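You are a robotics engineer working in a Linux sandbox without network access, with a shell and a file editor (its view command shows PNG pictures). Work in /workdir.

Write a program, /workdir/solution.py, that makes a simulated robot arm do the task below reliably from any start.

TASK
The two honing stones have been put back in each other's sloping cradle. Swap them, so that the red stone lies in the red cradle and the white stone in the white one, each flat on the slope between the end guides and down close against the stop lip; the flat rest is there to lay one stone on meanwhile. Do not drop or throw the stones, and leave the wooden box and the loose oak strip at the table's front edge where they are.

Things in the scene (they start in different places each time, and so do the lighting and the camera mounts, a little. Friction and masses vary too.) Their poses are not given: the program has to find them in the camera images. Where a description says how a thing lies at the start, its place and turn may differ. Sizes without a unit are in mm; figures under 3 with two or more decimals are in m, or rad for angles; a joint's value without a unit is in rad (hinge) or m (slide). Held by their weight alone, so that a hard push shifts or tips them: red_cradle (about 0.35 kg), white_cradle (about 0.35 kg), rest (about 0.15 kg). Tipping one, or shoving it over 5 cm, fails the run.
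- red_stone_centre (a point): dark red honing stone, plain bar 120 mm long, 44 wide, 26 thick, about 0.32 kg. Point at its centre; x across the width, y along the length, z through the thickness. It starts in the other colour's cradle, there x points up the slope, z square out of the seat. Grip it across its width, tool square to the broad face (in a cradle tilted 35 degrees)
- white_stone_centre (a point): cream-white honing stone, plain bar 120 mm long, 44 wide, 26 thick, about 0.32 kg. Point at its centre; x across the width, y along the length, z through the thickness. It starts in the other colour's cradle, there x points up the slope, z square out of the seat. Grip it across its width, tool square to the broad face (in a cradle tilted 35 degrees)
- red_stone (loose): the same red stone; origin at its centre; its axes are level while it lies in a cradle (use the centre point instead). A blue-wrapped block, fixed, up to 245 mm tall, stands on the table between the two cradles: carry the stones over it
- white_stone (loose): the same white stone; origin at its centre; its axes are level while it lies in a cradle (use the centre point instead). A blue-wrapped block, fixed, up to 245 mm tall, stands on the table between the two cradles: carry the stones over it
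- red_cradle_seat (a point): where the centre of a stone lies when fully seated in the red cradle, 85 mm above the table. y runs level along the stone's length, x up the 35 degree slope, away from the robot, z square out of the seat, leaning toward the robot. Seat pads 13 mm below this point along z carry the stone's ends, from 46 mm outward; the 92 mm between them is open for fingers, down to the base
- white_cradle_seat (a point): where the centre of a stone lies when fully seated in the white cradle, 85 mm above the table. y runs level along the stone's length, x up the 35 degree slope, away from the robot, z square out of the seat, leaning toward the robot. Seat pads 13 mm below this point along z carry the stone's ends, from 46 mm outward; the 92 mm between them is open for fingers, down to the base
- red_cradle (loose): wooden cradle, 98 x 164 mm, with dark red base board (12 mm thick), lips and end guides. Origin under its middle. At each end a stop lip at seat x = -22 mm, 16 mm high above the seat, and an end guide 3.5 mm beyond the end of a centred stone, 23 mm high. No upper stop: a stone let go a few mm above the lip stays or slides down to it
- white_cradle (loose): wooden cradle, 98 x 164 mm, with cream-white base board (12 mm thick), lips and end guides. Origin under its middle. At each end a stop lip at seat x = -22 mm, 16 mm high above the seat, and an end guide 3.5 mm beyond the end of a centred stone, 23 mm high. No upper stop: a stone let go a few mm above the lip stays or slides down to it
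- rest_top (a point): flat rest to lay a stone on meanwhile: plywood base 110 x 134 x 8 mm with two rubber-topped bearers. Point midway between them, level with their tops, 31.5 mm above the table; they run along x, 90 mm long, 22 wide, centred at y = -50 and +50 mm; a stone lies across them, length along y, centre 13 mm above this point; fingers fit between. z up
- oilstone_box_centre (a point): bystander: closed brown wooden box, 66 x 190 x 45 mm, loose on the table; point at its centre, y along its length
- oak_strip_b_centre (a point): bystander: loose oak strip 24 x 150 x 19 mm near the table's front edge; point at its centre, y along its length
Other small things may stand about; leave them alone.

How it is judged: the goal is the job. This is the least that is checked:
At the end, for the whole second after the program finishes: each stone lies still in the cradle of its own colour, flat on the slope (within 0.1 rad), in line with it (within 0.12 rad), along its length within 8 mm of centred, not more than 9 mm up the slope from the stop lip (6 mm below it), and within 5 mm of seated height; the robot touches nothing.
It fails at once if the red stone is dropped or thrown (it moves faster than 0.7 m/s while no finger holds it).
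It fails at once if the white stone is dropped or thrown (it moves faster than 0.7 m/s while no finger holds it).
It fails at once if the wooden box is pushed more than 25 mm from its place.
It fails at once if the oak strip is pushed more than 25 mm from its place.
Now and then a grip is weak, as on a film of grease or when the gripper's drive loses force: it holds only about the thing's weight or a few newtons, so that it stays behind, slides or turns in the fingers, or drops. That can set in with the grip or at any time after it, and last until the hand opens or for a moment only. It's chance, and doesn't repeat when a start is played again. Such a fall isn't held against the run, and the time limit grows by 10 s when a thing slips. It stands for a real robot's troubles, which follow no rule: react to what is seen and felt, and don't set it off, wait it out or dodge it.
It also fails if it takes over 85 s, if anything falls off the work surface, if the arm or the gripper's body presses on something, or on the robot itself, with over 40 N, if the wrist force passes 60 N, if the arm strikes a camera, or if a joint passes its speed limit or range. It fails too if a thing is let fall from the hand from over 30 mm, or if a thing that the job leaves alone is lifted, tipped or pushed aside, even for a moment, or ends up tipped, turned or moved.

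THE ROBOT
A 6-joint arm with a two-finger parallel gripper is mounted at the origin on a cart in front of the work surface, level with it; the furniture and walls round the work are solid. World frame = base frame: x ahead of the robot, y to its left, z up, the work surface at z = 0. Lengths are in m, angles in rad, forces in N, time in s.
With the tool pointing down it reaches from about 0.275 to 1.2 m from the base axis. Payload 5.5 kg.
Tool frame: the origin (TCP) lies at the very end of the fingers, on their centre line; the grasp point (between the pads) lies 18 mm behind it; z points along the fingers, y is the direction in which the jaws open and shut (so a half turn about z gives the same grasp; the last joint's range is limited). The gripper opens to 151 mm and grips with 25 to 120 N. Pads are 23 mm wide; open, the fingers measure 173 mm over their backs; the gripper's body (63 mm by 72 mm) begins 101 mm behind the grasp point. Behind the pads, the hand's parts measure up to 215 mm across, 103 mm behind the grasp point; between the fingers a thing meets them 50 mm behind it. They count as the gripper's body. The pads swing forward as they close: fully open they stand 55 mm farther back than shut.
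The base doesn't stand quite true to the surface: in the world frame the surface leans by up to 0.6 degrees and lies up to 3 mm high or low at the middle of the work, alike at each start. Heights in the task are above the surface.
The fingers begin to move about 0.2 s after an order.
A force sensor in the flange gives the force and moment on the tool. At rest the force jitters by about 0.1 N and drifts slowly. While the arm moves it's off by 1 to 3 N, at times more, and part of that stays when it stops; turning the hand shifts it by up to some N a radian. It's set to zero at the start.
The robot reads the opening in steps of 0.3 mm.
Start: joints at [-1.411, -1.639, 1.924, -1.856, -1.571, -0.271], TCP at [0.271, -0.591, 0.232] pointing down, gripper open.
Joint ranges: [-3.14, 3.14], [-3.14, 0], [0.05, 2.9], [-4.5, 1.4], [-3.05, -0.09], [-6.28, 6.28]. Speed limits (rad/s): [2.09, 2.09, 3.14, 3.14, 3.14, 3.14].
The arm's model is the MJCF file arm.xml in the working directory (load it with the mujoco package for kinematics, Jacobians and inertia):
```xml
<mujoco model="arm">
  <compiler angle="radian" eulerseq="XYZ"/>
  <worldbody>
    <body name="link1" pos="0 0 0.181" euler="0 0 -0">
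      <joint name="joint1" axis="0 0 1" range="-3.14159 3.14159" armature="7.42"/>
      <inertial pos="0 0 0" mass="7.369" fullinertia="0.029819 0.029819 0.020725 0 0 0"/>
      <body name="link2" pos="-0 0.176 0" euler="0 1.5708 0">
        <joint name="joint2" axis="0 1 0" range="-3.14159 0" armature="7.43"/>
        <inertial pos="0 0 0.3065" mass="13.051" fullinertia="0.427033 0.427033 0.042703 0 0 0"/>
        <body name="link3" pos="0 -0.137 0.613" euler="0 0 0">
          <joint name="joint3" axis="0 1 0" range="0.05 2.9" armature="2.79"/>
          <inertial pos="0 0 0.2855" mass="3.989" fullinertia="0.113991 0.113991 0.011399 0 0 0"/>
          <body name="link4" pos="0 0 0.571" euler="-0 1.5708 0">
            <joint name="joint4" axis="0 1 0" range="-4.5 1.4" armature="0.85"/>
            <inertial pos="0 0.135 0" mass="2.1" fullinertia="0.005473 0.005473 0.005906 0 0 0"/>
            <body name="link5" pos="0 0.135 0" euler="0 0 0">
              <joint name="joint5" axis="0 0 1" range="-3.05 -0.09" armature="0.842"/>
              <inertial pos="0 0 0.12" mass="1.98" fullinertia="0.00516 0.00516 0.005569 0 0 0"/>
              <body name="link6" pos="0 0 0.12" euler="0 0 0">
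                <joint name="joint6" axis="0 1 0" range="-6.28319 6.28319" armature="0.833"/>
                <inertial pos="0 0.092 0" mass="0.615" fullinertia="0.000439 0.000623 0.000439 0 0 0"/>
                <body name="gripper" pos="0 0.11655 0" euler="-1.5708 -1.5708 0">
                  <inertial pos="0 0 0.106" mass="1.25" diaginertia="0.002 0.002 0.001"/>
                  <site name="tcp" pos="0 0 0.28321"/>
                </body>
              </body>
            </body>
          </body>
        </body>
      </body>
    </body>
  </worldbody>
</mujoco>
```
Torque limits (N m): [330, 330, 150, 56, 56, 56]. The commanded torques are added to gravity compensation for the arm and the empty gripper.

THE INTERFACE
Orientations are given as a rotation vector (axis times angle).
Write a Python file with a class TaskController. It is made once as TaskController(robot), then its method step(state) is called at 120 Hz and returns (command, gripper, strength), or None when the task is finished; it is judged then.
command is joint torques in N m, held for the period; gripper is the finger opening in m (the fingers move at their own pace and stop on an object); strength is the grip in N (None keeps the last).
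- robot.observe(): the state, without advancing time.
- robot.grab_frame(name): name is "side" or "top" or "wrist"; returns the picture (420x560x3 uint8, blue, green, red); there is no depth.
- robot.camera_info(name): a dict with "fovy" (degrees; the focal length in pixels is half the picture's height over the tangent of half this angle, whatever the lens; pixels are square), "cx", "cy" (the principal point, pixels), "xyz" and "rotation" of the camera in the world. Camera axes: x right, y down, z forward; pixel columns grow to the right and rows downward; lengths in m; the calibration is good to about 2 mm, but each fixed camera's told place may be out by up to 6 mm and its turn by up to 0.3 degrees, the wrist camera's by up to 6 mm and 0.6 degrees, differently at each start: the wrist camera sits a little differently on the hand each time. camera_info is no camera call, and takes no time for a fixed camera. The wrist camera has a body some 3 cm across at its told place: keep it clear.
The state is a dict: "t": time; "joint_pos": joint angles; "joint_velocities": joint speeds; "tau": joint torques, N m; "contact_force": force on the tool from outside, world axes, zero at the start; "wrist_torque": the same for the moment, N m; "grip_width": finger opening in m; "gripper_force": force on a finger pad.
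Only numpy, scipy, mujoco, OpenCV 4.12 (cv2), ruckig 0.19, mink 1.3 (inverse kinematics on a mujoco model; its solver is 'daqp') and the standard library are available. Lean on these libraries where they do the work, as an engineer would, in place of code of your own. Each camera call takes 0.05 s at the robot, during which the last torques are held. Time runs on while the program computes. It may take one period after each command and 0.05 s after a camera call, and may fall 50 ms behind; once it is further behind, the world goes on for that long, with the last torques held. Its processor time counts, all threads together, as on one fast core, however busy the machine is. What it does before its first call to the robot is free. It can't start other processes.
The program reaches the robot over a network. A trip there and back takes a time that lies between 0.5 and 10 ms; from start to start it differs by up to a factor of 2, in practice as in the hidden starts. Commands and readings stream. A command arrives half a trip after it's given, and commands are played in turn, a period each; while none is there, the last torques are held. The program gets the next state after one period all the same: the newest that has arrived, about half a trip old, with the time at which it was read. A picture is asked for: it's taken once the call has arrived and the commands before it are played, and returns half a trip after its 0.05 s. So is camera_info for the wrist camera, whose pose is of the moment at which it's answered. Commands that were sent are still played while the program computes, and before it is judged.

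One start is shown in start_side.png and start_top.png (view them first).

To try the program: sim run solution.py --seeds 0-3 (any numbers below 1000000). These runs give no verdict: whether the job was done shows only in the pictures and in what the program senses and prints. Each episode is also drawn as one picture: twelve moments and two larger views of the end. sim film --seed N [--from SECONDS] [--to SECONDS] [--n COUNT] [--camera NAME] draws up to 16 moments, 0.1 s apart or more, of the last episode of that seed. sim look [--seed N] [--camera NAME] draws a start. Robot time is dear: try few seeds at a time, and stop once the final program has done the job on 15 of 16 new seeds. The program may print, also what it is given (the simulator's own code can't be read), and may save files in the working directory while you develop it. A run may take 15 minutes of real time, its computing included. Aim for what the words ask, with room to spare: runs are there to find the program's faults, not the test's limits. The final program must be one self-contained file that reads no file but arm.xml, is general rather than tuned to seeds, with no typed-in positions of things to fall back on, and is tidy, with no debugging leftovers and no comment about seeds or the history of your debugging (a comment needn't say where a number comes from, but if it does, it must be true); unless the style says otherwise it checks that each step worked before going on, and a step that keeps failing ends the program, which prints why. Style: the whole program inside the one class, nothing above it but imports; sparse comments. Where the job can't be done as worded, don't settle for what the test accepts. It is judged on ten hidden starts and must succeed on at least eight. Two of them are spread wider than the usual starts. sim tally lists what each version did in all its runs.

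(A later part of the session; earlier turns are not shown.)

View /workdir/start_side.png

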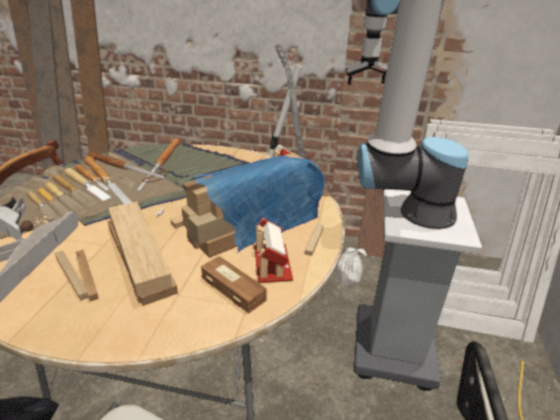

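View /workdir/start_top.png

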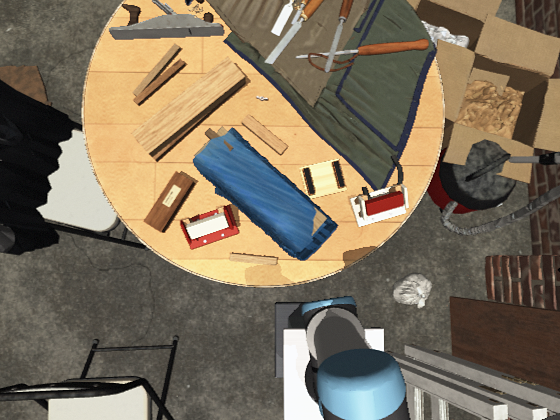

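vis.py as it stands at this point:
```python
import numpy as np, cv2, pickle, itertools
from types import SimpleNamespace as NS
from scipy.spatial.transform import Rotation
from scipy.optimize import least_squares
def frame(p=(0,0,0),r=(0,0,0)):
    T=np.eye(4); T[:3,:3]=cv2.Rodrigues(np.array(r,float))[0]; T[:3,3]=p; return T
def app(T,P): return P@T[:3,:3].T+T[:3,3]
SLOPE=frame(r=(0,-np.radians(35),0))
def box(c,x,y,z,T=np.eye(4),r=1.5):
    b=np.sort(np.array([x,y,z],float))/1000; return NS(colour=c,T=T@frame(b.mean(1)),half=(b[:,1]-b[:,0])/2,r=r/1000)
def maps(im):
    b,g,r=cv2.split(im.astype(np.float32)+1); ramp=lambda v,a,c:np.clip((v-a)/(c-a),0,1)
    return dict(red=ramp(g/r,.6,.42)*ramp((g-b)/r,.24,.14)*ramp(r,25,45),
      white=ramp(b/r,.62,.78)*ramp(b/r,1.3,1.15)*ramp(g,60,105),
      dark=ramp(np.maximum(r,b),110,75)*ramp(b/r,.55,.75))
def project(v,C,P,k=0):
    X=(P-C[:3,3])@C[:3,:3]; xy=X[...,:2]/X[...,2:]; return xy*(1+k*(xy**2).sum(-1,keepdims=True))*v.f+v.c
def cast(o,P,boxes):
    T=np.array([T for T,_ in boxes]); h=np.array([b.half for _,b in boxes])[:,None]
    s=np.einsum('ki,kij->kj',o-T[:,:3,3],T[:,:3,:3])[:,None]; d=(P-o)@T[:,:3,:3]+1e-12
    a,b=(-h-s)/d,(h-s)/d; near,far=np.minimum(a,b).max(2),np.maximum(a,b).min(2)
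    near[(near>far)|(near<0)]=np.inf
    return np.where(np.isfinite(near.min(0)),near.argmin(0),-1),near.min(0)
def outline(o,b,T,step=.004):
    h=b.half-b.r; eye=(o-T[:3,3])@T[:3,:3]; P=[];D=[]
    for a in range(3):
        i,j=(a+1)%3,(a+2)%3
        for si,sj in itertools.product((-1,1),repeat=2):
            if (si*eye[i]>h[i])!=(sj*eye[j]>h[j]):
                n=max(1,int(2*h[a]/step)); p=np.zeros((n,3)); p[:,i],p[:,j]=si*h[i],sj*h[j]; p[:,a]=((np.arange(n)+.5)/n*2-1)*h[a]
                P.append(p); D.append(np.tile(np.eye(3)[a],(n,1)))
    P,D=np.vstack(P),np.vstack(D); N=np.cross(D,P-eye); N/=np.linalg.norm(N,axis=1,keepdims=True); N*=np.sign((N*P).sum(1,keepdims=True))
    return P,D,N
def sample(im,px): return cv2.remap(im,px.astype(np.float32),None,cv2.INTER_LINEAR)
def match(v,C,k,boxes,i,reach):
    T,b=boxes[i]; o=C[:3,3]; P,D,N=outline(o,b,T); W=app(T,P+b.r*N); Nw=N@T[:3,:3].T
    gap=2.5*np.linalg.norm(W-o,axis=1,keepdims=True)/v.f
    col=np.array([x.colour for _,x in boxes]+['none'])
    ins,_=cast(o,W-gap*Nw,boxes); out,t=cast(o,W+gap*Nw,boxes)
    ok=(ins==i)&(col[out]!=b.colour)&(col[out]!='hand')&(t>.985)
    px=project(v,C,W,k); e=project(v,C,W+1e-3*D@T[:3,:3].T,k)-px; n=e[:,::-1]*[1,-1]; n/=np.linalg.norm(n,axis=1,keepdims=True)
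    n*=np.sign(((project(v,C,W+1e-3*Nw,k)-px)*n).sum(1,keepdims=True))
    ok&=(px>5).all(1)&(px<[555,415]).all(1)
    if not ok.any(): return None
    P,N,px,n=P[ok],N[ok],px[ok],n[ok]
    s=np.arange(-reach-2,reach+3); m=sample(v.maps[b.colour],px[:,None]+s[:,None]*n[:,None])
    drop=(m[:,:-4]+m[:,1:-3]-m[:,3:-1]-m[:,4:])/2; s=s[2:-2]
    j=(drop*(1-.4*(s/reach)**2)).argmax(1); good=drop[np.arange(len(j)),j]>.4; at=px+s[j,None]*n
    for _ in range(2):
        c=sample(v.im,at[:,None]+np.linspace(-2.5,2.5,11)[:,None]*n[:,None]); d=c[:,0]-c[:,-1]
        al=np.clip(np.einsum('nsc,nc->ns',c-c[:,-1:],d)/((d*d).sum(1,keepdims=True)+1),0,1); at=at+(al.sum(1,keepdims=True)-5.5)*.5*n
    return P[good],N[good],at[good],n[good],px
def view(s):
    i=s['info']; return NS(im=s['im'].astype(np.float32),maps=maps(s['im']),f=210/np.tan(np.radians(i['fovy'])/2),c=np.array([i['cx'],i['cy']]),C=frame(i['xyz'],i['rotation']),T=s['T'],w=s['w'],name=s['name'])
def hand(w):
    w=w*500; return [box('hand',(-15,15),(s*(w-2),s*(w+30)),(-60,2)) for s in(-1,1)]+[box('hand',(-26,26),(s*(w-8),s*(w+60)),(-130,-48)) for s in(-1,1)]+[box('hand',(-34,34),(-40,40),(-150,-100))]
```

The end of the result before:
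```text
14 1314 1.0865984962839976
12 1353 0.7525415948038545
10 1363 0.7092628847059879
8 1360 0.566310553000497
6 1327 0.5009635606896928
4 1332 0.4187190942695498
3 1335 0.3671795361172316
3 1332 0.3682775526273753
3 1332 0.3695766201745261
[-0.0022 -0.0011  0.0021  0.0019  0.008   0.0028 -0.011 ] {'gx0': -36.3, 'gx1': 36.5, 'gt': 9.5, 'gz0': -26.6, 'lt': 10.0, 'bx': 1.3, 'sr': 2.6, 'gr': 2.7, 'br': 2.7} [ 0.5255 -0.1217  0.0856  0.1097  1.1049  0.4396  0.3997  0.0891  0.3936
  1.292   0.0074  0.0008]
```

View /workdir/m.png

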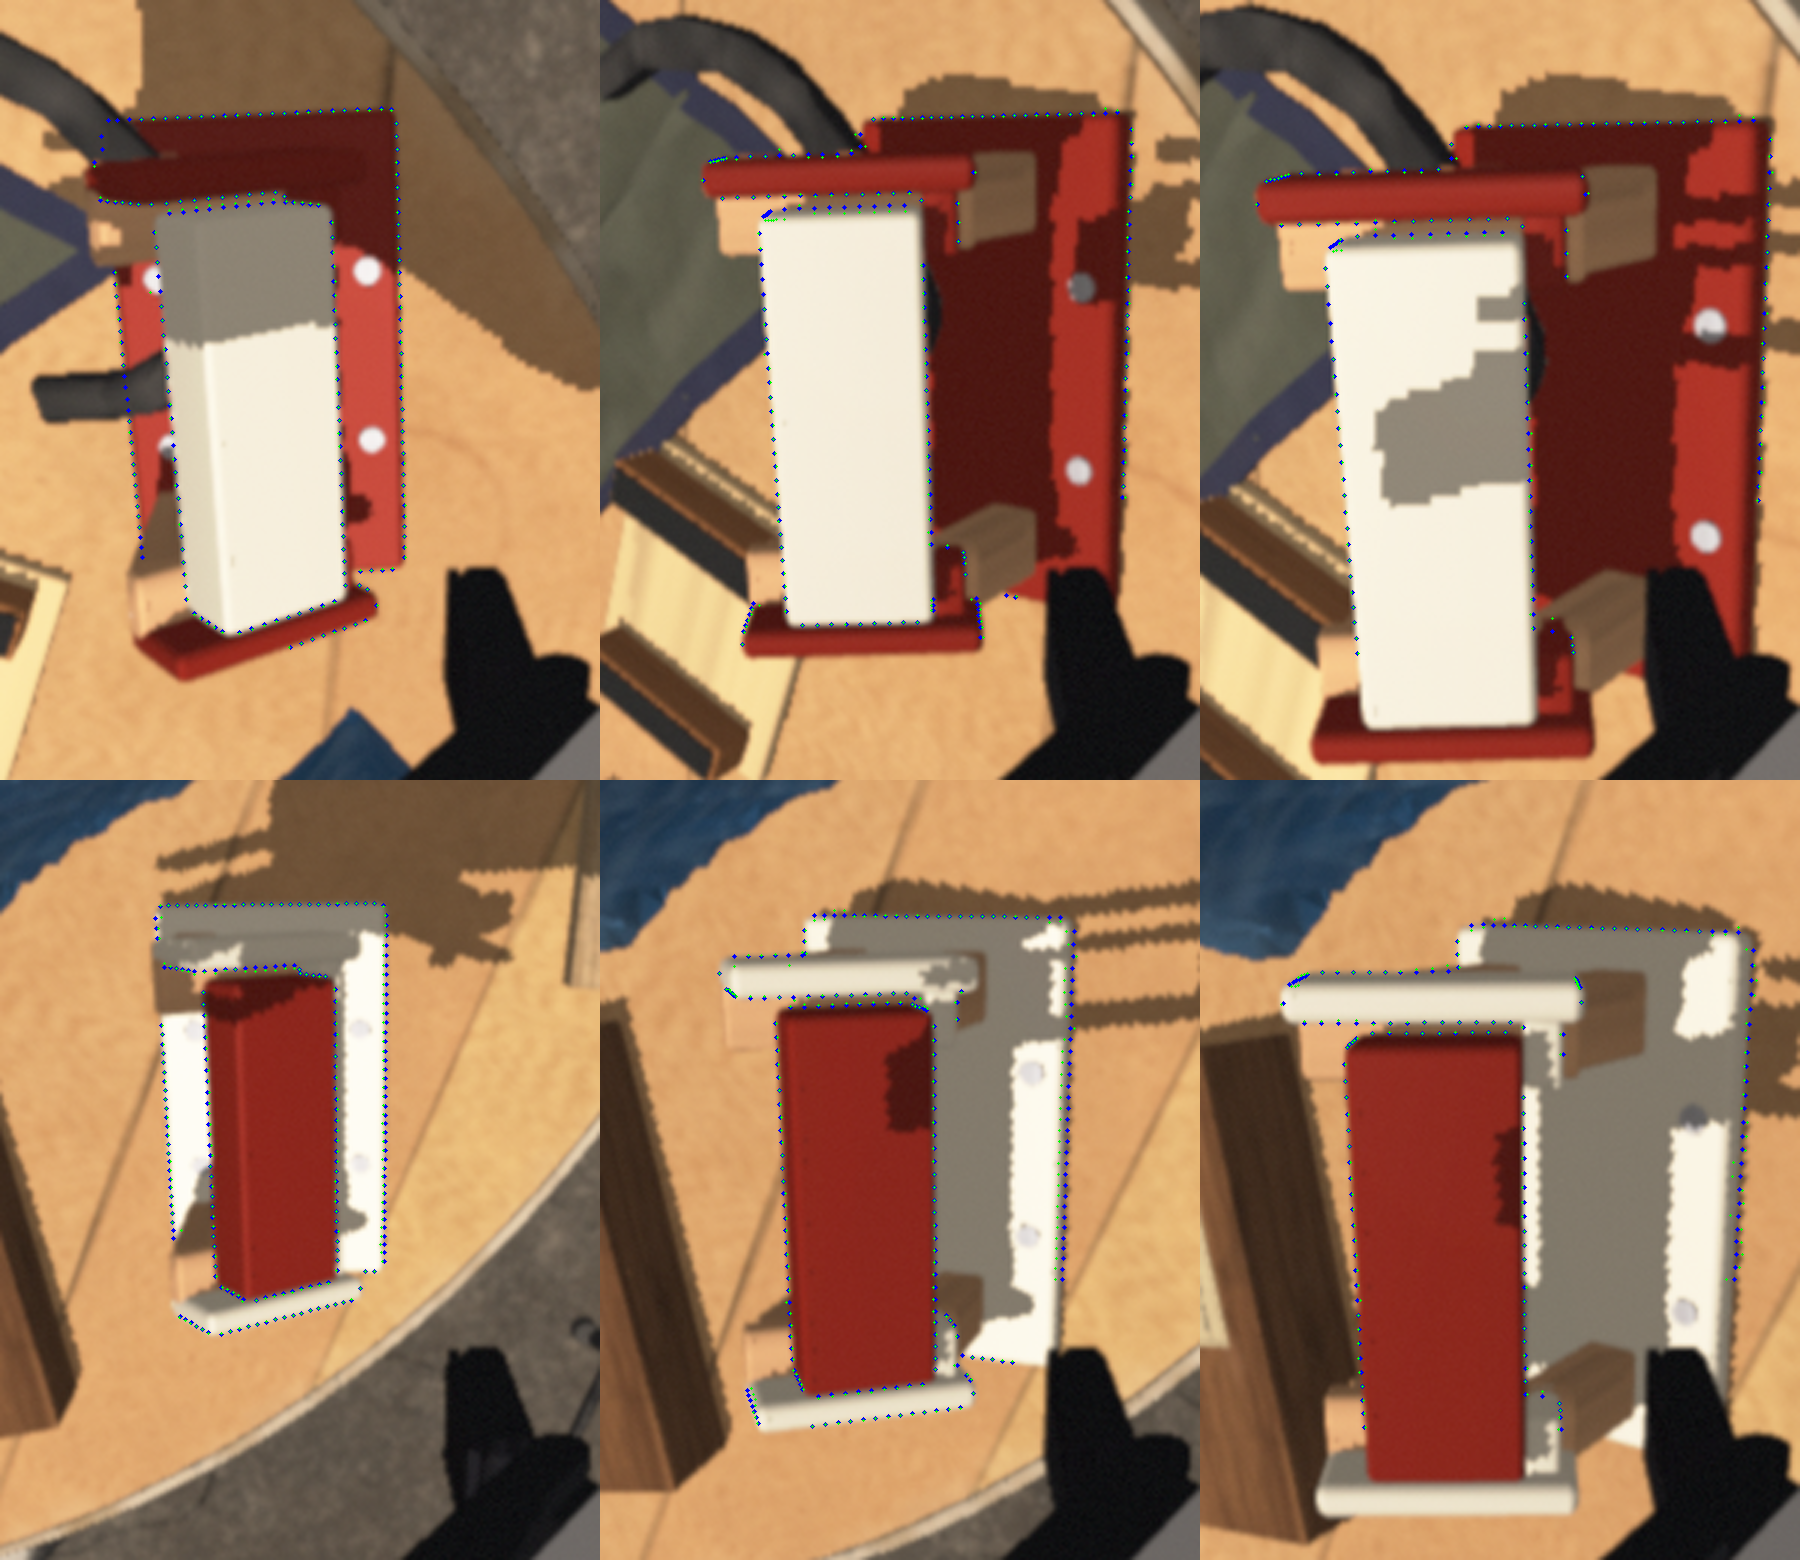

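```bash
cd /workdir; cat > solution.py <<'E'
import itertools
from types import SimpleNamespace

import cv2
import mink
import mujoco
import numpy as np
import ruckig
from scipy.interpolate import BSpline
from scipy.optimize import least_squares
from scipy.spatial.transform import Rotation


class TaskController:
    """Swaps the two honing stones. The job is a generator that yields once per control period."""

    DT = 1 / 120
    BANDWIDTH = 14.0
    LAG = 0.015
    VISCOUS = np.array([5.1, 4.9, 1.7, 0.6, 0.6, 0.6])
    STONE_WEIGHT = 0.32 * 9.81
    STRENGTH = 80.0
    OPEN = 0.070
    BLOCK_HEIGHT = 0.245
    CARRY_HEIGHT = 0.31
    SEAT_HEIGHT = 0.085
    REST_HEIGHT = 0.0315
    TILT = np.radians(35)
    ATTEMPTS = 5
    OTHER = {"red": "white", "white": "red"}
    DOWN = np.array([[0.0, -1, 0, 0], [-1, 0, 0, 0], [0, 0, -1, 0], [0, 0, 0, 1]])
    HALF_TURN = np.diag([-1.0, -1, 1, 1])

    # Freedom of a body in a fit: standard deviations of its shift and turn, in its own axes.
    STANDING = np.array([0.02, 0.02, 0.003, 0.006, 0.006, 0.2])
    SETTLED = np.array([0.003, 0.003, 0.002, 0.004, 0.004, 0.03])
    SEATED = np.array([0.001, 0.003, 0.0003, 0.002, 0.002, 0.01])
    HELD = np.array([0.001, 0.01, 0.01, 0.2, 0.005, 0.005])
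    LOOSE = np.array([0.01, 0.01, 0.005, 0.1, 0.1, 0.1])
    MOUNT = np.array([0.004, 0.004, 0.004, 0.007, 0.007, 0.007, 0.02])

    class Setback(Exception):
        """A step went wrong and may be tried again."""

    class Failure(Exception):
        """The job can't go on."""

    def __init__(self, robot):
        self.robot = robot
        self.model = mujoco.MjModel.from_xml_path("arm.xml")
        self.data = mujoco.MjData(self.model)
        self.model.jnt_range += [0.015, -0.015]
        self.ik_state = mink.Configuration(self.model)
        self.ik_task = mink.FrameTask("tcp", "site", 1.0, 0.5, lm_damping=1e-3)
        self.ik_limits = [mink.ConfigurationLimit(self.model)]
        self.state = self.q = None
        self.qd, self.qdd, self.bias = np.zeros((3, 6))
        self.opening = self.OPEN
        self.load = 0.0
        self.compliant = self.coasting = False
        self.mount_error = np.zeros(7)
        self.slope = self.frame(turn=(0, -self.TILT, 0))
        self.block = None
        self.cradles = {c: self.make_cradle(c) for c in self.OTHER}
        self.stones = {c: self.make_stone(c) for c in self.OTHER}
        self.rest = self.make_rest()
        self.job = self.swap()

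    def step(self, state):
        self.state = state
        if self.q is None:
            self.q = np.array(state["joint_pos"])
        try:
            next(self.job)
        except StopIteration:
            return None
        except self.Failure as reason:
            print(f"giving up: {reason}")
            return None
        return self.torques(), self.opening, self.STRENGTH

    # ---- the job ----

    def swap(self):
        yield from self.survey()
        near, far = sorted(self.cradles.values(), key=lambda c: self.distance(c.pose, self.rest.pose))
        yield from self.calibrate(near)
        yield from self.transfer(self.stones[far.colour], self.rest)
        yield from self.transfer(self.stones[near.colour], near)
        yield from self.transfer(self.stones[far.colour], far)
        print("both stones are seated in their own cradles")

    def survey(self):
        view = yield from self.picture("top")
        blue = cv2.morphologyEx(np.uint8(view.maps["blue"] > 0.5), cv2.MORPH_OPEN, np.ones((5, 5)))
        yield from self.find_furniture(view)
        outlines = [self.unproject(view, cv2.convexHull(c)[:, 0], 0.6 * self.BLOCK_HEIGHT)[:, :2]
                    for c in cv2.findContours(blue, cv2.RETR_EXTERNAL, cv2.CHAIN_APPROX_SIMPLE)[0]]
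        between = np.mean([c.pose[:2, 3] for c in self.cradles.values()], axis=0)
        if not outlines:
            raise self.Failure("the blue block isn't in the top picture")
        self.block = max(map(np.float32, outlines), key=lambda o: cv2.pointPolygonTest(o, between, True))

    def calibrate(self, cradle):
        """Fits the wrist camera's mounting error to views of a cradle and the rest from several sides."""
        grasp = self.choose_grasp(cradle.pose @ self.slope)
        poses = [self.overhead(grasp, 0.7), self.overhead(self.choose_grasp(self.rest.pose)),
                 self.overhead(grasp, -0.5), self.lookout(grasp)]
        views = []
        for pose in poses:
            yield from self.travel(pose)
            views.append((yield from self.picture()))
        stone = self.stones[self.OTHER[cradle.colour]]
        free = [(cradle, self.STANDING), (stone, self.SEATED), (self.rest, self.STANDING)]
        yield from self.fit(views[1:2], free[2:], search=24)
        yield from self.fit(views[2:3], free[:2], search=24)
        if min((yield from self.fit(views, free, search=12, calibrate=True))) < 0.5:
            raise self.Failure("the wrist camera's views of the cradle and the rest don't agree")

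    def transfer(self, stone, support):
        for _ in range(self.ATTEMPTS):
            try:
                yield from self.pick(stone)
                yield from self.place(stone, support)
                return
            except self.Setback as reason:
                print(f"{self.state['t']:.1f} s, {stone.colour} stone: {reason}")
                raise self.Failure("no recovery yet")
        raise self.Failure(f"the {stone.colour} stone couldn't be put on the {support.name}")

    def pick(self, stone):
        support = stone.parent
        self.opening = self.OPEN
        grasp = self.choose_grasp(self.world(stone))
        yield from self.travel(self.lookout(grasp))
        view = yield from self.picture()
        free = [(support, self.STANDING), (stone, self.LOOSE if support is self.rest else self.SEATED)]
        if (yield from self.fit([view], free, search=30))[1] < 0.5:
            raise self.Setback("not where it was expected")
        grasp = self.nearest_grasp(self.world(stone), grasp)
        yield from self.move(self.backed(grasp))
        if not (yield from self.move(grasp, speed=0.2, guard=True)):
            raise self.Setback("the fingers met something on the way in")
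        yield from self.wait(0.1)
        self.compliant, self.opening = True, 0.0
        yield from self.wait(0.7)
        if abs(self.state["grip_width"] - 0.044) > 0.004:
            raise self.Setback("the fingers didn't close on it")
        stone.parent, stone.pose = self.robot, np.linalg.inv(self.hand()) @ self.world(stone)
        self.load = self.STONE_WEIGHT
        self.compliant = False
        yield from self.move(self.backed(grasp), self.lookout(grasp), speed=0.4)
        view = yield from self.picture()
        if (yield from self.fit([view], [(stone, self.HELD)], search=10))[0] < 0.5:
            raise self.Setback("not seen in the hand")

    def place(self, stone, support):
        seat = support.pose @ support.seat
        grasp = self.choose_grasp(seat)
        yield from self.travel(self.lookout(grasp))
        view = yield from self.picture()
        quality = yield from self.fit([view], [(support, self.SETTLED), (stone, self.HELD)], search=10)
        if quality[1] < 0.5:
            raise self.Setback("not seen in the hand")
        seat = support.pose @ support.seat
        if (self.world(stone)[:3, 1] @ seat[:3, 1]) < 0:
            stone.pose = stone.pose @ self.HALF_TURN

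        def hand_at(up_slope, height):
            return seat @ self.frame((up_slope, 0, height)) @ np.linalg.inv(stone.pose)

        gap = 0.0 if support is self.rest else 0.004
        yield from self.move(hand_at(gap, 0.04), hand_at(gap, 0.028), speed=0.4)
        yield from self.wait(0.15)
        self.compliant = True
        if not (yield from self.move(hand_at(gap, 0.002), hand_at(0, -0.0015), speed=0.1, guard=True)):
            raise self.Setback("it met something on the way down")
        yield from self.wait(0.2)
        stone.parent, stone.pose = support, np.linalg.inv(support.pose) @ self.world(stone)
        self.opening = self.OPEN
        yield from self.wait(0.2)
        self.load = 0.0
        yield from self.wait(0.35)
        self.compliant = False
        grasp = self.hand()
        yield from self.move(self.backed(grasp), self.lookout(grasp), speed=0.4)
        view = yield from self.picture()
        quality = yield from self.fit([view], [(support, self.SETTLED), (stone, self.LOOSE)], search=6)
        if quality[1] < 0.5 or not self.is_seated(stone, support):
            raise self.Setback(f"not lying properly on the {support.name}")

    def is_seated(self, stone, support):
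        error = np.linalg.inv(support.pose @ support.seat) @ self.world(stone)
        room = (0.012, 0.012, 0.004) if support is self.rest else (0.004, 0.005, 0.003)
        return all(abs(error[:3, 3]) < room) and all(abs(error.diagonal()) > np.cos(0.07))

    # ---- poses of the hand ----

    def nearest_grasp(self, stone_pose, like):
        grasp = stone_pose @ self.frame((0, 0, -0.021)) @ self.DOWN
        return grasp if grasp[:3, 0] @ like[:3, 0] > 0 else grasp @ self.HALF_TURN

    def choose_grasp(self, stone_pose):
        """Of the two equal grasps, the one that keeps the wrist camera off the block."""
        grasp = self.nearest_grasp(stone_pose, self.frame(turn=(0, 0, -np.pi / 2)))
        return max(grasp, grasp @ self.HALF_TURN,
                   key=lambda g: min(self.block_clearance((g @ self.camera_on_hand)[:3, 3]), 0.06))

    def block_clearance(self, point):
        return max(-cv2.pointPolygonTest(self.block, point[:2], True), point[2] - self.BLOCK_HEIGHT)

    def backed(self, grasp):
        return grasp @ self.frame((0, 0, -0.042))

    def lookout(self, grasp):
        return self.frame((0, 0, 0.045)) @ self.backed(grasp)

    def overhead(self, pose, turn=0.0):
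        """Tool pointing down at carrying height above a pose."""
        yaw = np.arctan2(pose[0, 0], -pose[1, 0])
        return self.frame((*pose[:2, 3], self.CARRY_HEIGHT), (0, 0, yaw + turn)) @ self.DOWN

    # ---- motion ----

    def travel(self, goal):
        here = self.forward(self.q)
        if self.distance(here, goal) < 0.03 and here[:3, 0] @ goal[:3, 0] > 0.9:
            yield from self.move(goal)
        else:
            yield from self.move(self.overhead(here), self.overhead(goal), goal)

    def move(self, *poses, speed=1.0, guard=False):
        """Follows straight lines with rounded corners. Returns False if a guarded move met something."""
        path, length = self.plan(poses, speed)
        if path is None:
            return True
        slope, bend = path.derivative(), path.derivative(2)
        pace, out, limits = ruckig.Ruckig(1, self.DT), ruckig.OutputParameter(1), ruckig.InputParameter(1)
        limits.target_position, limits.max_velocity = [length], [1.0]
        limits.max_acceleration, limits.max_jerk = [2.5 / speed ** 0.5], [12.0 / speed]
        clear, result = True, ruckig.Result.Working
        while result == ruckig.Result.Working:
            result = pace.update(limits, out)
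            out.pass_to_input(limits)
            s, v, a = out.new_position[0], out.new_velocity[0], out.new_acceleration[0]
            self.q, self.qd, self.qdd = path(s), slope(s) * v, slope(s) * a + bend(s) * v * v
            yield
            if guard and clear and self.distance(self.forward(self.q - self.LAG * self.qd), self.hand()) > 0.004:
                clear = False
                limits.control_interface = ruckig.ControlInterface.Velocity
        self.qd, self.qdd = np.zeros((2, 6))
        return clear

    def plan(self, poses, speed):
        """A joint-space spline whose parameter is the time taken at full pace."""
        knots, times, start = [self.q], [0.0], self.forward(self.q)
        for goal in poses:
            shift = goal[:3, 3] - start[:3, 3]
            turn = Rotation.from_matrix(start[:3, :3].T @ goal[:3, :3]).as_rotvec()
            duration = max(np.linalg.norm(shift) / 0.35, np.linalg.norm(turn) / 1.2) / speed
            count = int(np.ceil(duration / 0.08 - 0.01))
            for k in range(1, count + 1):
                pose = self.frame(shift * k / count) @ start @ self.frame(turn=turn * k / count)
                knots.append(self.inverse(pose, knots[-1]))
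                times.append(times[-1] + max(duration / count, abs(knots[-1] - knots[-2]).max() / 1.2))
            start = goal
        if len(knots) == 1:
            return None, 0.0
        grid = np.linspace(0, times[-1], int(times[-1] / 0.14) + 3)
        points = np.array([np.interp(grid, times, joint) for joint in np.transpose(knots)]).T
        points = np.vstack([2 * points[0] - points[1], points, 2 * points[-1] - points[-2]])
        return BSpline(np.arange(-3, len(grid) + 3) * grid[1], points, 3), times[-1]

    def wait(self, seconds):
        for _ in range(round(seconds / self.DT)):
            yield

    def coast(self):
        """Sends one command free of feedback noise, fit to be held through a camera call or a long sum."""
        self.coasting = True
        yield
        self.coasting = False

    def torques(self):
        model, data, w = self.model, self.data, self.BANDWIDTH
        q, qd = self.state["joint_pos"], self.state["joint_velocities"]
        data.qpos[:], data.qvel[:] = q, 0
        mujoco.mj_forward(model, data)
        gravity = data.qfrc_bias.copy()
        data.qvel[:] = self.qd
        mujoco.mj_forward(model, data)
        inertia, jacobian = np.zeros((6, 6)), np.zeros((3, 6))
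        mujoco.mj_fullM(model, data, inertia)
        mujoco.mj_jacSite(model, data, jacobian, None, 0)
        tau = data.qfrc_bias - gravity + self.VISCOUS * self.qd + self.load * jacobian[2] + self.bias
        if self.coasting:
            return tau
        error = self.q - self.LAG * self.qd - q
        if not self.compliant:
            self.bias = self.bias + inertia @ error * 0.2 * w ** 3 * self.DT
        return tau + inertia @ (self.qdd + w * w * error + 1.6 * w * (self.qd - self.LAG * self.qdd - qd))

    def forward(self, q):
        self.data.qpos[:] = q
        mujoco.mj_kinematics(self.model, self.data)
        pose = self.frame(self.data.site_xpos[0])
        pose[:3, :3] = self.data.site_xmat[0].reshape(3, 3)
        return pose

    def inverse(self, pose, guess):
        self.ik_state.update(guess)
        self.ik_task.set_target(mink.SE3.from_matrix(pose))
        for _ in range(25):
            change = mink.solve_ik(self.ik_state, [self.ik_task], 1.0, "daqp", limits=self.ik_limits)
            self.ik_state.integrate_inplace(change, 1.0)
            if abs(change).max() < 1e-3:
                break
        if abs(self.forward(self.ik_state.q) - pose).max() > 0.005:
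            raise self.Setback(f"the hand can't reach {pose[:3, 3].round(3)}")
        return self.ik_state.q.copy()

    def hand(self):
        return self.forward(self.state["joint_pos"])

    # ---- models: bodies made of coloured, round-edged boxes ----

    @staticmethod
    def frame(shift=(0, 0, 0), turn=(0, 0, 0)):
        pose = np.eye(4)
        pose[:3, :3], pose[:3, 3] = cv2.Rodrigues(np.array(turn, float))[0], shift
        return pose

    @staticmethod
    def apply(pose, points):
        return points @ pose[:3, :3].T + pose[:3, 3]

    @staticmethod
    def distance(a, b):
        return np.linalg.norm(a[:3, 3] - b[:3, 3])

    def box(self, colour, x, y, z, axes=np.eye(4), radius=2.5):
        """Extents and edge radius in mm."""
        ends = np.sort([x, y, z]) / 1000
        return SimpleNamespace(colour=colour, pose=axes @ self.frame(ends.mean(1)),
                               half=np.ptp(ends, axis=1) / 2, radius=radius / 1000)

    def make_stone(self, colour):
        boxes = [self.box(colour, (-22, 22), (-60, 60), (-13, 13))]
        return SimpleNamespace(colour=colour, boxes=boxes, pose=self.slope, parent=self.cradles[self.OTHER[colour]])

    def make_cradle(self, colour):
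        """Level axes at the seat point."""
        boxes = [self.box(colour, (-48, 50), (-82, 82), (-85, -73))]
        for s in (-1, 1):
            boxes += [self.box(colour, (-36.3, 36.3), (s * 63.5, s * 73), (-25, 10), self.slope),
                      self.box(colour, (-32, -22), (s * 46, s * 63.5), (-13, 3), self.slope, 1),
                      self.box("wood", (-34, 36), (s * 46, s * 64), (-25, -13), self.slope),
                      self.box("wood", (-16, 32), (s * 46, s * 68), (-73, -30))]
        return SimpleNamespace(name=f"{colour} cradle", colour=colour, boxes=boxes, pose=None, parent=None,
                               seat=self.slope)

    def make_rest(self):
        boxes = [self.box("dark", (-45, 45), (s * 39, s * 61), (-2, 0), radius=0.5) for s in (-1, 1)]
        return SimpleNamespace(name="rest", boxes=boxes, pose=None, parent=None, seat=self.frame((0, 0, 0.013)))

    def make_hand(self, width):
        """The parts of the gripper that hide things from the wrist camera."""
        swing = np.arcsin(min(width / 0.16, 1))
        half, back = 500 * width, 80 * (1 - np.cos(swing))
        boxes = [self.box("hand", (-32, 32), (-40, 40), (-180, -120))]
        for s in (-1, 1):
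            link = self.frame((0, 0, -0.125), (-s * swing, 0, 0))
            boxes += [self.box("hand", (-13, 13), (s * half, s * (half + 18)), (-back - 50, -back + 1)),
                      self.box("hand", (-13, 13), (s * 2, s * 22), (-10, 85), link),
                      self.box("hand", (-22, 22), (s * 16, s * 45), (-30, 82), link)]
        return SimpleNamespace(boxes=boxes, pose=np.eye(4), parent=self.robot)

    def world(self, body, view=None):
        if body.parent is None:
            return body.pose
        if body.parent is self.robot:
            return (self.hand() if view is None else view.hand) @ body.pose
        return self.world(body.parent, view) @ body.pose

    # ---- vision ----

    def picture(self, camera="wrist"):
        yield from self.wait(0.12)
        yield from self.coast()
        image = self.robot.grab_frame(camera).astype(np.float32)
        info, state = self.robot.camera_info(camera), self.robot.observe()
        view = SimpleNamespace(image=image, maps=self.colour_maps(image), on_wrist=camera == "wrist",
                               focal=image.shape[0] / 2 / np.tan(np.radians(info["fovy"]) / 2),
                               centre=np.array([info["cx"], info["cy"]]), pose=self.frame(info["xyz"], info["rotation"]),
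                               hand=self.forward(state["joint_pos"]), gripper=self.make_hand(state["grip_width"]))
        if not hasattr(self, "camera_on_hand"):
            info = self.robot.camera_info("wrist")
            self.camera_on_hand = np.linalg.inv(view.hand) @ self.frame(info["xyz"], info["rotation"])
        yield
        return view

    @staticmethod
    def colour_maps(image):
        """Soft membership of each pixel, from channel ratios so that shadows hardly matter."""
        def ramp(value, zero, one):
            return np.clip((value - zero) / (one - zero), 0, 1)

        b, g, r = cv2.split(image + 1)
        return {"red": ramp(g / r, 0.6, 0.42) * ramp((g - b) / r, 0.24, 0.14) * ramp(r, 25, 45),
                "white": ramp(b / r, 0.62, 0.78) * ramp(b / r, 1.3, 1.15) * ramp(g, 60, 105),
                "dark": ramp(np.maximum(r, b), 110, 75) * ramp(b / r, 0.55, 0.75),
                "pale": ramp(g, 130, 190),
                "blue": ramp(b / r, 1.3, 1.7) * ramp(b, 40, 60)}

    def eye(self, view):
        return view.pose @ self.frame(self.mount_error[:3], self.mount_error[3:6]) if view.on_wrist else view.pose

    def project(self, view, points):
        eye = self.eye(view)
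        local = (points - eye[:3, 3]) @ eye[:3, :3]
        xy = local[..., :2] / np.maximum(local[..., 2:], 0.01)
        if view.on_wrist:
            xy = xy * (1 + self.mount_error[6] * np.minimum((xy * xy).sum(-1, keepdims=True), 1))
        return xy * view.focal + view.centre

    def unproject(self, view, pixels, height):
        eye = self.eye(view)
        rays = np.c_[(pixels - view.centre) / view.focal, np.ones(len(pixels))] @ eye[:3, :3].T
        return eye[:3, 3] + rays * (height - eye[2, 3]) / rays[:, 2:]

    @staticmethod
    def sample(image, pixels):
        return cv2.remap(image, pixels.astype(np.float32), None, cv2.INTER_LINEAR)

    def find_furniture(self, view):
        def stone_in_cradle(colour):
            return [(self.OTHER[colour], (0, 0.022), (0, 0.056), 1.0), (colour, (0, 0.016), (0, 0.05), -0.5),
                    (colour, (0, 0.04), (0.064, 0.08), 1.0), (colour, (0.032, 0.05), (0, 0.07), 0.7),
                    (self.OTHER[colour], (0.036, 0.06), (0, 0.08), -0.7), (colour, (0.085, 0.1), (0, 0.1), -0.5)]

        bearers = [("dark", (0, 0.043), (0.042, 0.058), 1.5), ("pale", (0, 0.045), (0, 0.026), 0.7),
                   ("dark", (0, 0.045), (0, 0.03), -1.0), ("dark", (0.052, 0.065), (0.04, 0.06), -0.5)]
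        targets = [(c, self.SEAT_HEIGHT, stone_in_cradle(c.colour)) for c in self.cradles.values()]
        for body, height, pattern in targets + [(self.rest, self.REST_HEIGHT, bearers)]:
            yield from self.coast()
            score, body.pose = self.find_pattern(view, height, pattern)
            if score < 0.9:
                raise self.Failure(f"the {body.name} isn't in the top picture")

    def find_pattern(self, view, height, pattern, cell=0.004):
        """Best level pose for a pattern of (colour, range of |x|, range of |y|, weight) patches."""
        xs, ys = np.arange(0.2, 1.1, cell), np.arange(-0.6, 0.85, cell)
        pixels = self.project(view, np.stack(np.meshgrid(xs, ys, [height], indexing="ij"), -1)[:, :, 0])
        maps = {colour: self.sample(view.maps[colour], pixels) for colour, *_ in pattern}
        dx, dy = np.mgrid[-35:36, -35:36] * cell
        best = (-np.inf, None)
        for yaw in np.radians(np.arange(-84, 91, 6)):
            x, y = abs(dx * np.cos(yaw) + dy * np.sin(yaw)), abs(dy * np.cos(yaw) - dx * np.sin(yaw))
            kernels = dict.fromkeys(maps, 0.0)
            for colour, (x0, x1), (y0, y1), weight in pattern:
                patch = (x >= x0) & (x <= x1) & (y >= y0) & (y <= y1)
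                kernels[colour] = kernels[colour] + patch * weight / patch.sum()
            score = sum(cv2.filter2D(maps[c], -1, np.float32(k)) for c, k in kernels.items())
            i, j = np.unravel_index(score.argmax(), score.shape)
            if score[i, j] > best[0]:
                best = (score[i, j], self.frame((xs[i], ys[j], height), (0, 0, yaw)))
        return best

    def scene(self, view):
        bodies = [*self.cradles.values(), self.rest, *self.stones.values(), view.gripper]
        return [(self.world(body, view) @ box.pose, box) for body in bodies if body.pose is not None
                for box in body.boxes]

    @staticmethod
    def cast(origin, points, scene):
        """For the ray through each point, the first box it hits (-1 for none) and how far along."""
        poses, half = np.array([p for p, _ in scene]), np.array([b.half for _, b in scene])[:, :, None]
        start = np.einsum("ki,kij->kj", origin - poses[:, :3, 3], poses[:, :3, :3])[:, :, None]
        ray = poses[:, :3, :3].transpose(0, 2, 1) @ (points - origin).T + 1e-12
        a, b = (-half - start) / ray, (half - start) / ray
        near, far = np.minimum(a, b).max(1), np.maximum(a, b).min(1)
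        near[(near > far) | (near < 0)] = np.inf
        return np.where(np.isfinite(near.min(0)), near.argmin(0), -1), near.min(0)

    @staticmethod
    def silhouette(box, eye):
        """Points on a box's outline seen from eye, with their outward directions, in the box's axes."""
        half, points, along = box.half - box.radius, [], []
        for axis, si, sj in itertools.product(range(3), (-1, 1), (-1, 1)):
            i, j, count = (axis + 1) % 3, (axis + 2) % 3, int(half[axis] / 0.002)
            if count > 1 and (si * eye[i] > half[i]) != (sj * eye[j] > half[j]):
                edge = np.empty((count, 3))
                edge[:, i], edge[:, j] = si * half[i], sj * half[j]
                edge[:, axis] = ((2 * np.arange(count) + 1) / count - 1) * half[axis]
                points.append(edge)
                along.append(np.tile(np.eye(3)[axis], (count, 1)))
        points, along = np.vstack(points), np.vstack(along)
        out = np.cross(along, points - eye)
        out *= np.sign((out * points).sum(1, keepdims=True)) / np.linalg.norm(out, axis=1, keepdims=True)
        return points + box.radius * out, along, out

    def outline(self, view, body):
        """Where the picture should show a body's colour ending: body points, pixels and outward normals."""
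        scene, origin, pose = self.scene(view), self.eye(view)[:3, 3], self.world(body, view)
        colours = np.array([box.colour for _, box in scene] + ["none"])
        parts = []
        for box in body.boxes:
            if box.colour != "wood":
                points, along, out = self.silhouette(box, self.apply(np.linalg.inv(pose @ box.pose), origin))
                turn, index = (pose @ box.pose)[:3, :3].T, [b is box for _, b in scene].index(True)
                parts.append((self.apply(box.pose, points), along @ turn, out @ turn, np.full(len(points), index)))
        points, along, out, index = map(np.concatenate, zip(*parts))
        place = self.apply(pose, points)
        margin = 2.5 * np.linalg.norm(place - origin, axis=1, keepdims=True) / view.focal * out
        inside, _ = self.cast(origin, place - margin, scene)
        outside, depth = self.cast(origin, place + margin, scene)
        pixels = self.project(view, place)
        normal = (self.project(view, place + 1e-3 * along) - pixels)[:, ::-1] * [1, -1]
        normal *= np.sign(((self.project(view, place + margin) - pixels) * normal).sum(1, keepdims=True))
        normal /= np.linalg.norm(normal, axis=1, keepdims=True) + 1e-12
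        seen = ((inside == index) & (colours[outside] != colours[index]) & (colours[outside] != "hand")
                & (depth > 0.985) & (pixels > 5).all(1) & (pixels < np.array(view.image.shape[1::-1]) - 5).all(1))
        return points[seen], pixels[seen], normal[seen]

    def best_shift(self, member, pixels, normal, reach):
        shifts = np.mgrid[-reach:reach + 1:2, -reach:reach + 1:2].reshape(2, -1).T
        moved = pixels + shifts[:, None]
        score = (self.sample(member, moved - 2 * normal) - self.sample(member, moved + 2 * normal)).mean(1)
        return shifts[(score - 0.001 * np.linalg.norm(shifts, axis=1)).argmax()]

    def find_edges(self, view, member, pixels, normal, reach):
        steps = np.arange(-reach - 2, reach + 3)
        profile = self.sample(member, pixels[:, None] + steps[:, None] * normal[:, None])
        drop, steps = (profile[:, :-4] + profile[:, 1:-3] - profile[:, 3:-1] - profile[:, 4:]) / 2, steps[2:-2]
        best = (drop * (1 - 0.4 * (steps / reach) ** 2)).argmax(1)
        edges = pixels + steps[best, None] * normal
        for _ in range(2):
            colour = self.sample(view.image, edges[:, None] + np.linspace(-2.5, 2.5, 11)[:, None] * normal[:, None])
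            contrast = colour[:, 0] - colour[:, -1]
            share = np.einsum("nsc,nc->ns", colour - colour[:, -1:], contrast) / ((contrast ** 2).sum(1)[:, None] + 1)
            edges = edges + (np.clip(share, 0, 1).sum(1, keepdims=True) - 5.5) * 0.5 * normal
        return edges, drop[np.arange(len(best)), best] > 0.4

    def fit(self, views, free, search, calibrate=False):
        """Fits the (body, freedom) pairs to colour edges. Returns the share of each outline that matches."""
        bodies, starts = [body for body, _ in free], [body.pose for body, _ in free]
        x = np.zeros(6 * len(free) + 7 * calibrate)

        def misfit(view, body, points, edges, normal):
            return ((self.project(view, self.apply(self.world(body, view), points)) - edges) * normal).sum(1)

        def adopt(x):
            for k, (body, freedom) in enumerate(free):
                change = x[6 * k:6 * k + 6] * freedom
                body.pose = starts[k] @ self.frame(change[:3], change[3:])
            if calibrate:
                self.mount_error = x[-7:] * self.MOUNT

        def residuals(x, scale):
            adopt(x)
            error = np.concatenate([np.zeros(0)] + [misfit(*match) for match in matches])
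            return np.r_[np.sign(error) * np.sqrt(np.log1p((error / scale) ** 2)) * 0.5, x]

        for stage, reach in enumerate((7, 5, 3, 3)):
            yield from self.coast()
            matches, expected = [], np.zeros(len(free))
            for view, (k, body) in itertools.product(views, enumerate(bodies)):
                points, pixels, normal = self.outline(view, body)
                expected[k] += len(points)
                if len(points) < 8:
                    continue
                member = view.maps[body.boxes[0].colour]
                if stage == 0:
                    pixels = pixels + self.best_shift(member, pixels, normal, search)
                edges, found = self.find_edges(view, member, pixels, normal, reach)
                matches.append((view, body, points[found], edges[found], normal[found]))
            x = least_squares(residuals, x, args=((3.0, 1.0, 0.6, 0.5)[stage],), method="lm", ftol=1e-3,
                              max_nfev=8).x
            adopt(x)
            yield from self.wait(0.03)
        close = [sum((abs(misfit(*m)) < 1.2).sum() for m in matches if m[1] is body) for body in bodies]
        return close / np.maximum(expected, 20)
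E
cat > t1.py <<'E'
import solution, pickle, cv2, numpy as np, time, sys
from types import SimpleNamespace as NS
np.set_printoptions(precision=3,suppress=True)
class Fake:
    def __init__(s,sh): s.sh=sh
    def grab_frame(s,c): return s.sh['im']
    def camera_info(s,c): return s.sh['info']
    def observe(s): return dict(joint_pos=s.sh['q'],grip_width=s.sh['w'])
def run(g):
    try:
        while True: next(g)
    except StopIteration as e: return e.value
if __name__=='__main__':
  sh,_=pickle.load(open('d/p1.pkl','rb')); S={s['name']:s for s in sh}
  for k in range(1,13):
    r=Fake(dict(S['top'],im=cv2.imread(f'pics/look_{k}.png'))); c=solution.TaskController(r)
    fp=c.find_pattern; sc=[]
    def f(*a): o=fp(*a); sc.append(o[0]); return o
    c.find_pattern=f
    t=time.process_time(); run(c.survey())
    print(k-1,np.array(sc),[np.r_[b.pose[:2,3],np.degrees(np.arctan2(b.pose[1,0],b.pose[0,0]))] for b in [*c.cradles.values(),c.rest]],round(time.process_time()-t,2))
  I=[]
  for n in ['R0','w44','w0']:
    r.sh=S[n]; v=run(c.picture()); c.mount_error=np.r_[-0.0022,-0.0011,0.0021,0.0019,0.008,0.0028,0]
    px=np.mgrid[0:560:2,0:420:2].reshape(2,-1).T; P=c.unproject(v,px,-1)
    h,_=c.cast(c.eye(v)[:3,3],P,[(v.hand@b.pose,b) for b in v.gripper.boxes]); im=S[n]['im'].copy(); im[px[h>=0,1],px[h>=0,0]]=(0,255,0); I.append(im)
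  cv2.imwrite('m.png',np.hstack(I))
E
python t1.py
```

View /workdir/m.png

```text
0 [2.072 2.286 1.931] [array([ 0.528, -0.124,  6.   ]), array([ 0.444,  0.396, 24.   ]), array([  0.672,   0.016, -18.   ])] 0.78
1 [2.259 1.958 1.838] [array([ 0.444,  0.388, 30.   ]), array([ 0.572, -0.12 , 12.   ]), array([ 0.696,  0.04 , 18.   ])] 0.79
2 [1.815 2.175 1.822] [array([ 0.648, -0.136, 12.   ]), array([ 0.504,  0.448, 12.   ]), array([  0.66 ,   0.056, -12.   ])] 0.81
3 [1.935 2.057 1.903] [array([ 0.5  ,  0.452, 18.   ]), array([ 0.592, -0.132, 12.   ]), array([  0.692,   0.052, -18.   ])] 0.78
4 [2.109 2.021 1.788] [array([ 0.448,  0.468, 24.   ]), array([ 0.5  , -0.044, 12.   ]), array([ 0.66,  0.04, -6.  ])] 0.78
5 [2.068 1.79  1.739] [array([ 0.456,  0.372, 12.   ]), array([ 0.608, -0.132,  6.   ]), array([0.668, 0.072, 6.   ])] 0.8
6 [1.751 2.22  1.877] [array([ 0.584, -0.12 , 12.   ]), array([ 0.5  ,  0.404, 12.   ]), array([ 0.676,  0.076, 18.   ])] 0.79
7 [2.158 1.961 1.813] [array([ 0.52 ,  0.456, 12.   ]), array([ 0.596, -0.124, 24.   ]), array([  0.364,   0.128, -84.   ])] 0.78
8 [1.922 2.147 1.841] [array([ 0.456, -0.028, 30.   ]), array([ 0.436,  0.428, 18.   ]), array([ 0.676,  0.076, 30.   ])] 0.79
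9 [2.01  2.254 1.89 ] [array([ 0.544, -0.112,  6.   ]), array([ 0.488,  0.388, 24.   ]), array([ 0.664,  0.04 , 24.   ])] 0.79
10 [2.034 1.927 1.74 ] [array([ 0.444,  0.368, 18.   ]), array([ 0.536, -0.064, 12.   ]), array([ 0.68 ,  0.056, 12.   ])] 0.79
11 [1.964 2.262 1.895] [array([ 0.56 , -0.152,  6.   ]), array([ 0.416,  0.372, 12.   ]), array([ 0.652,  0.068, 30.   ])] 0.79
```

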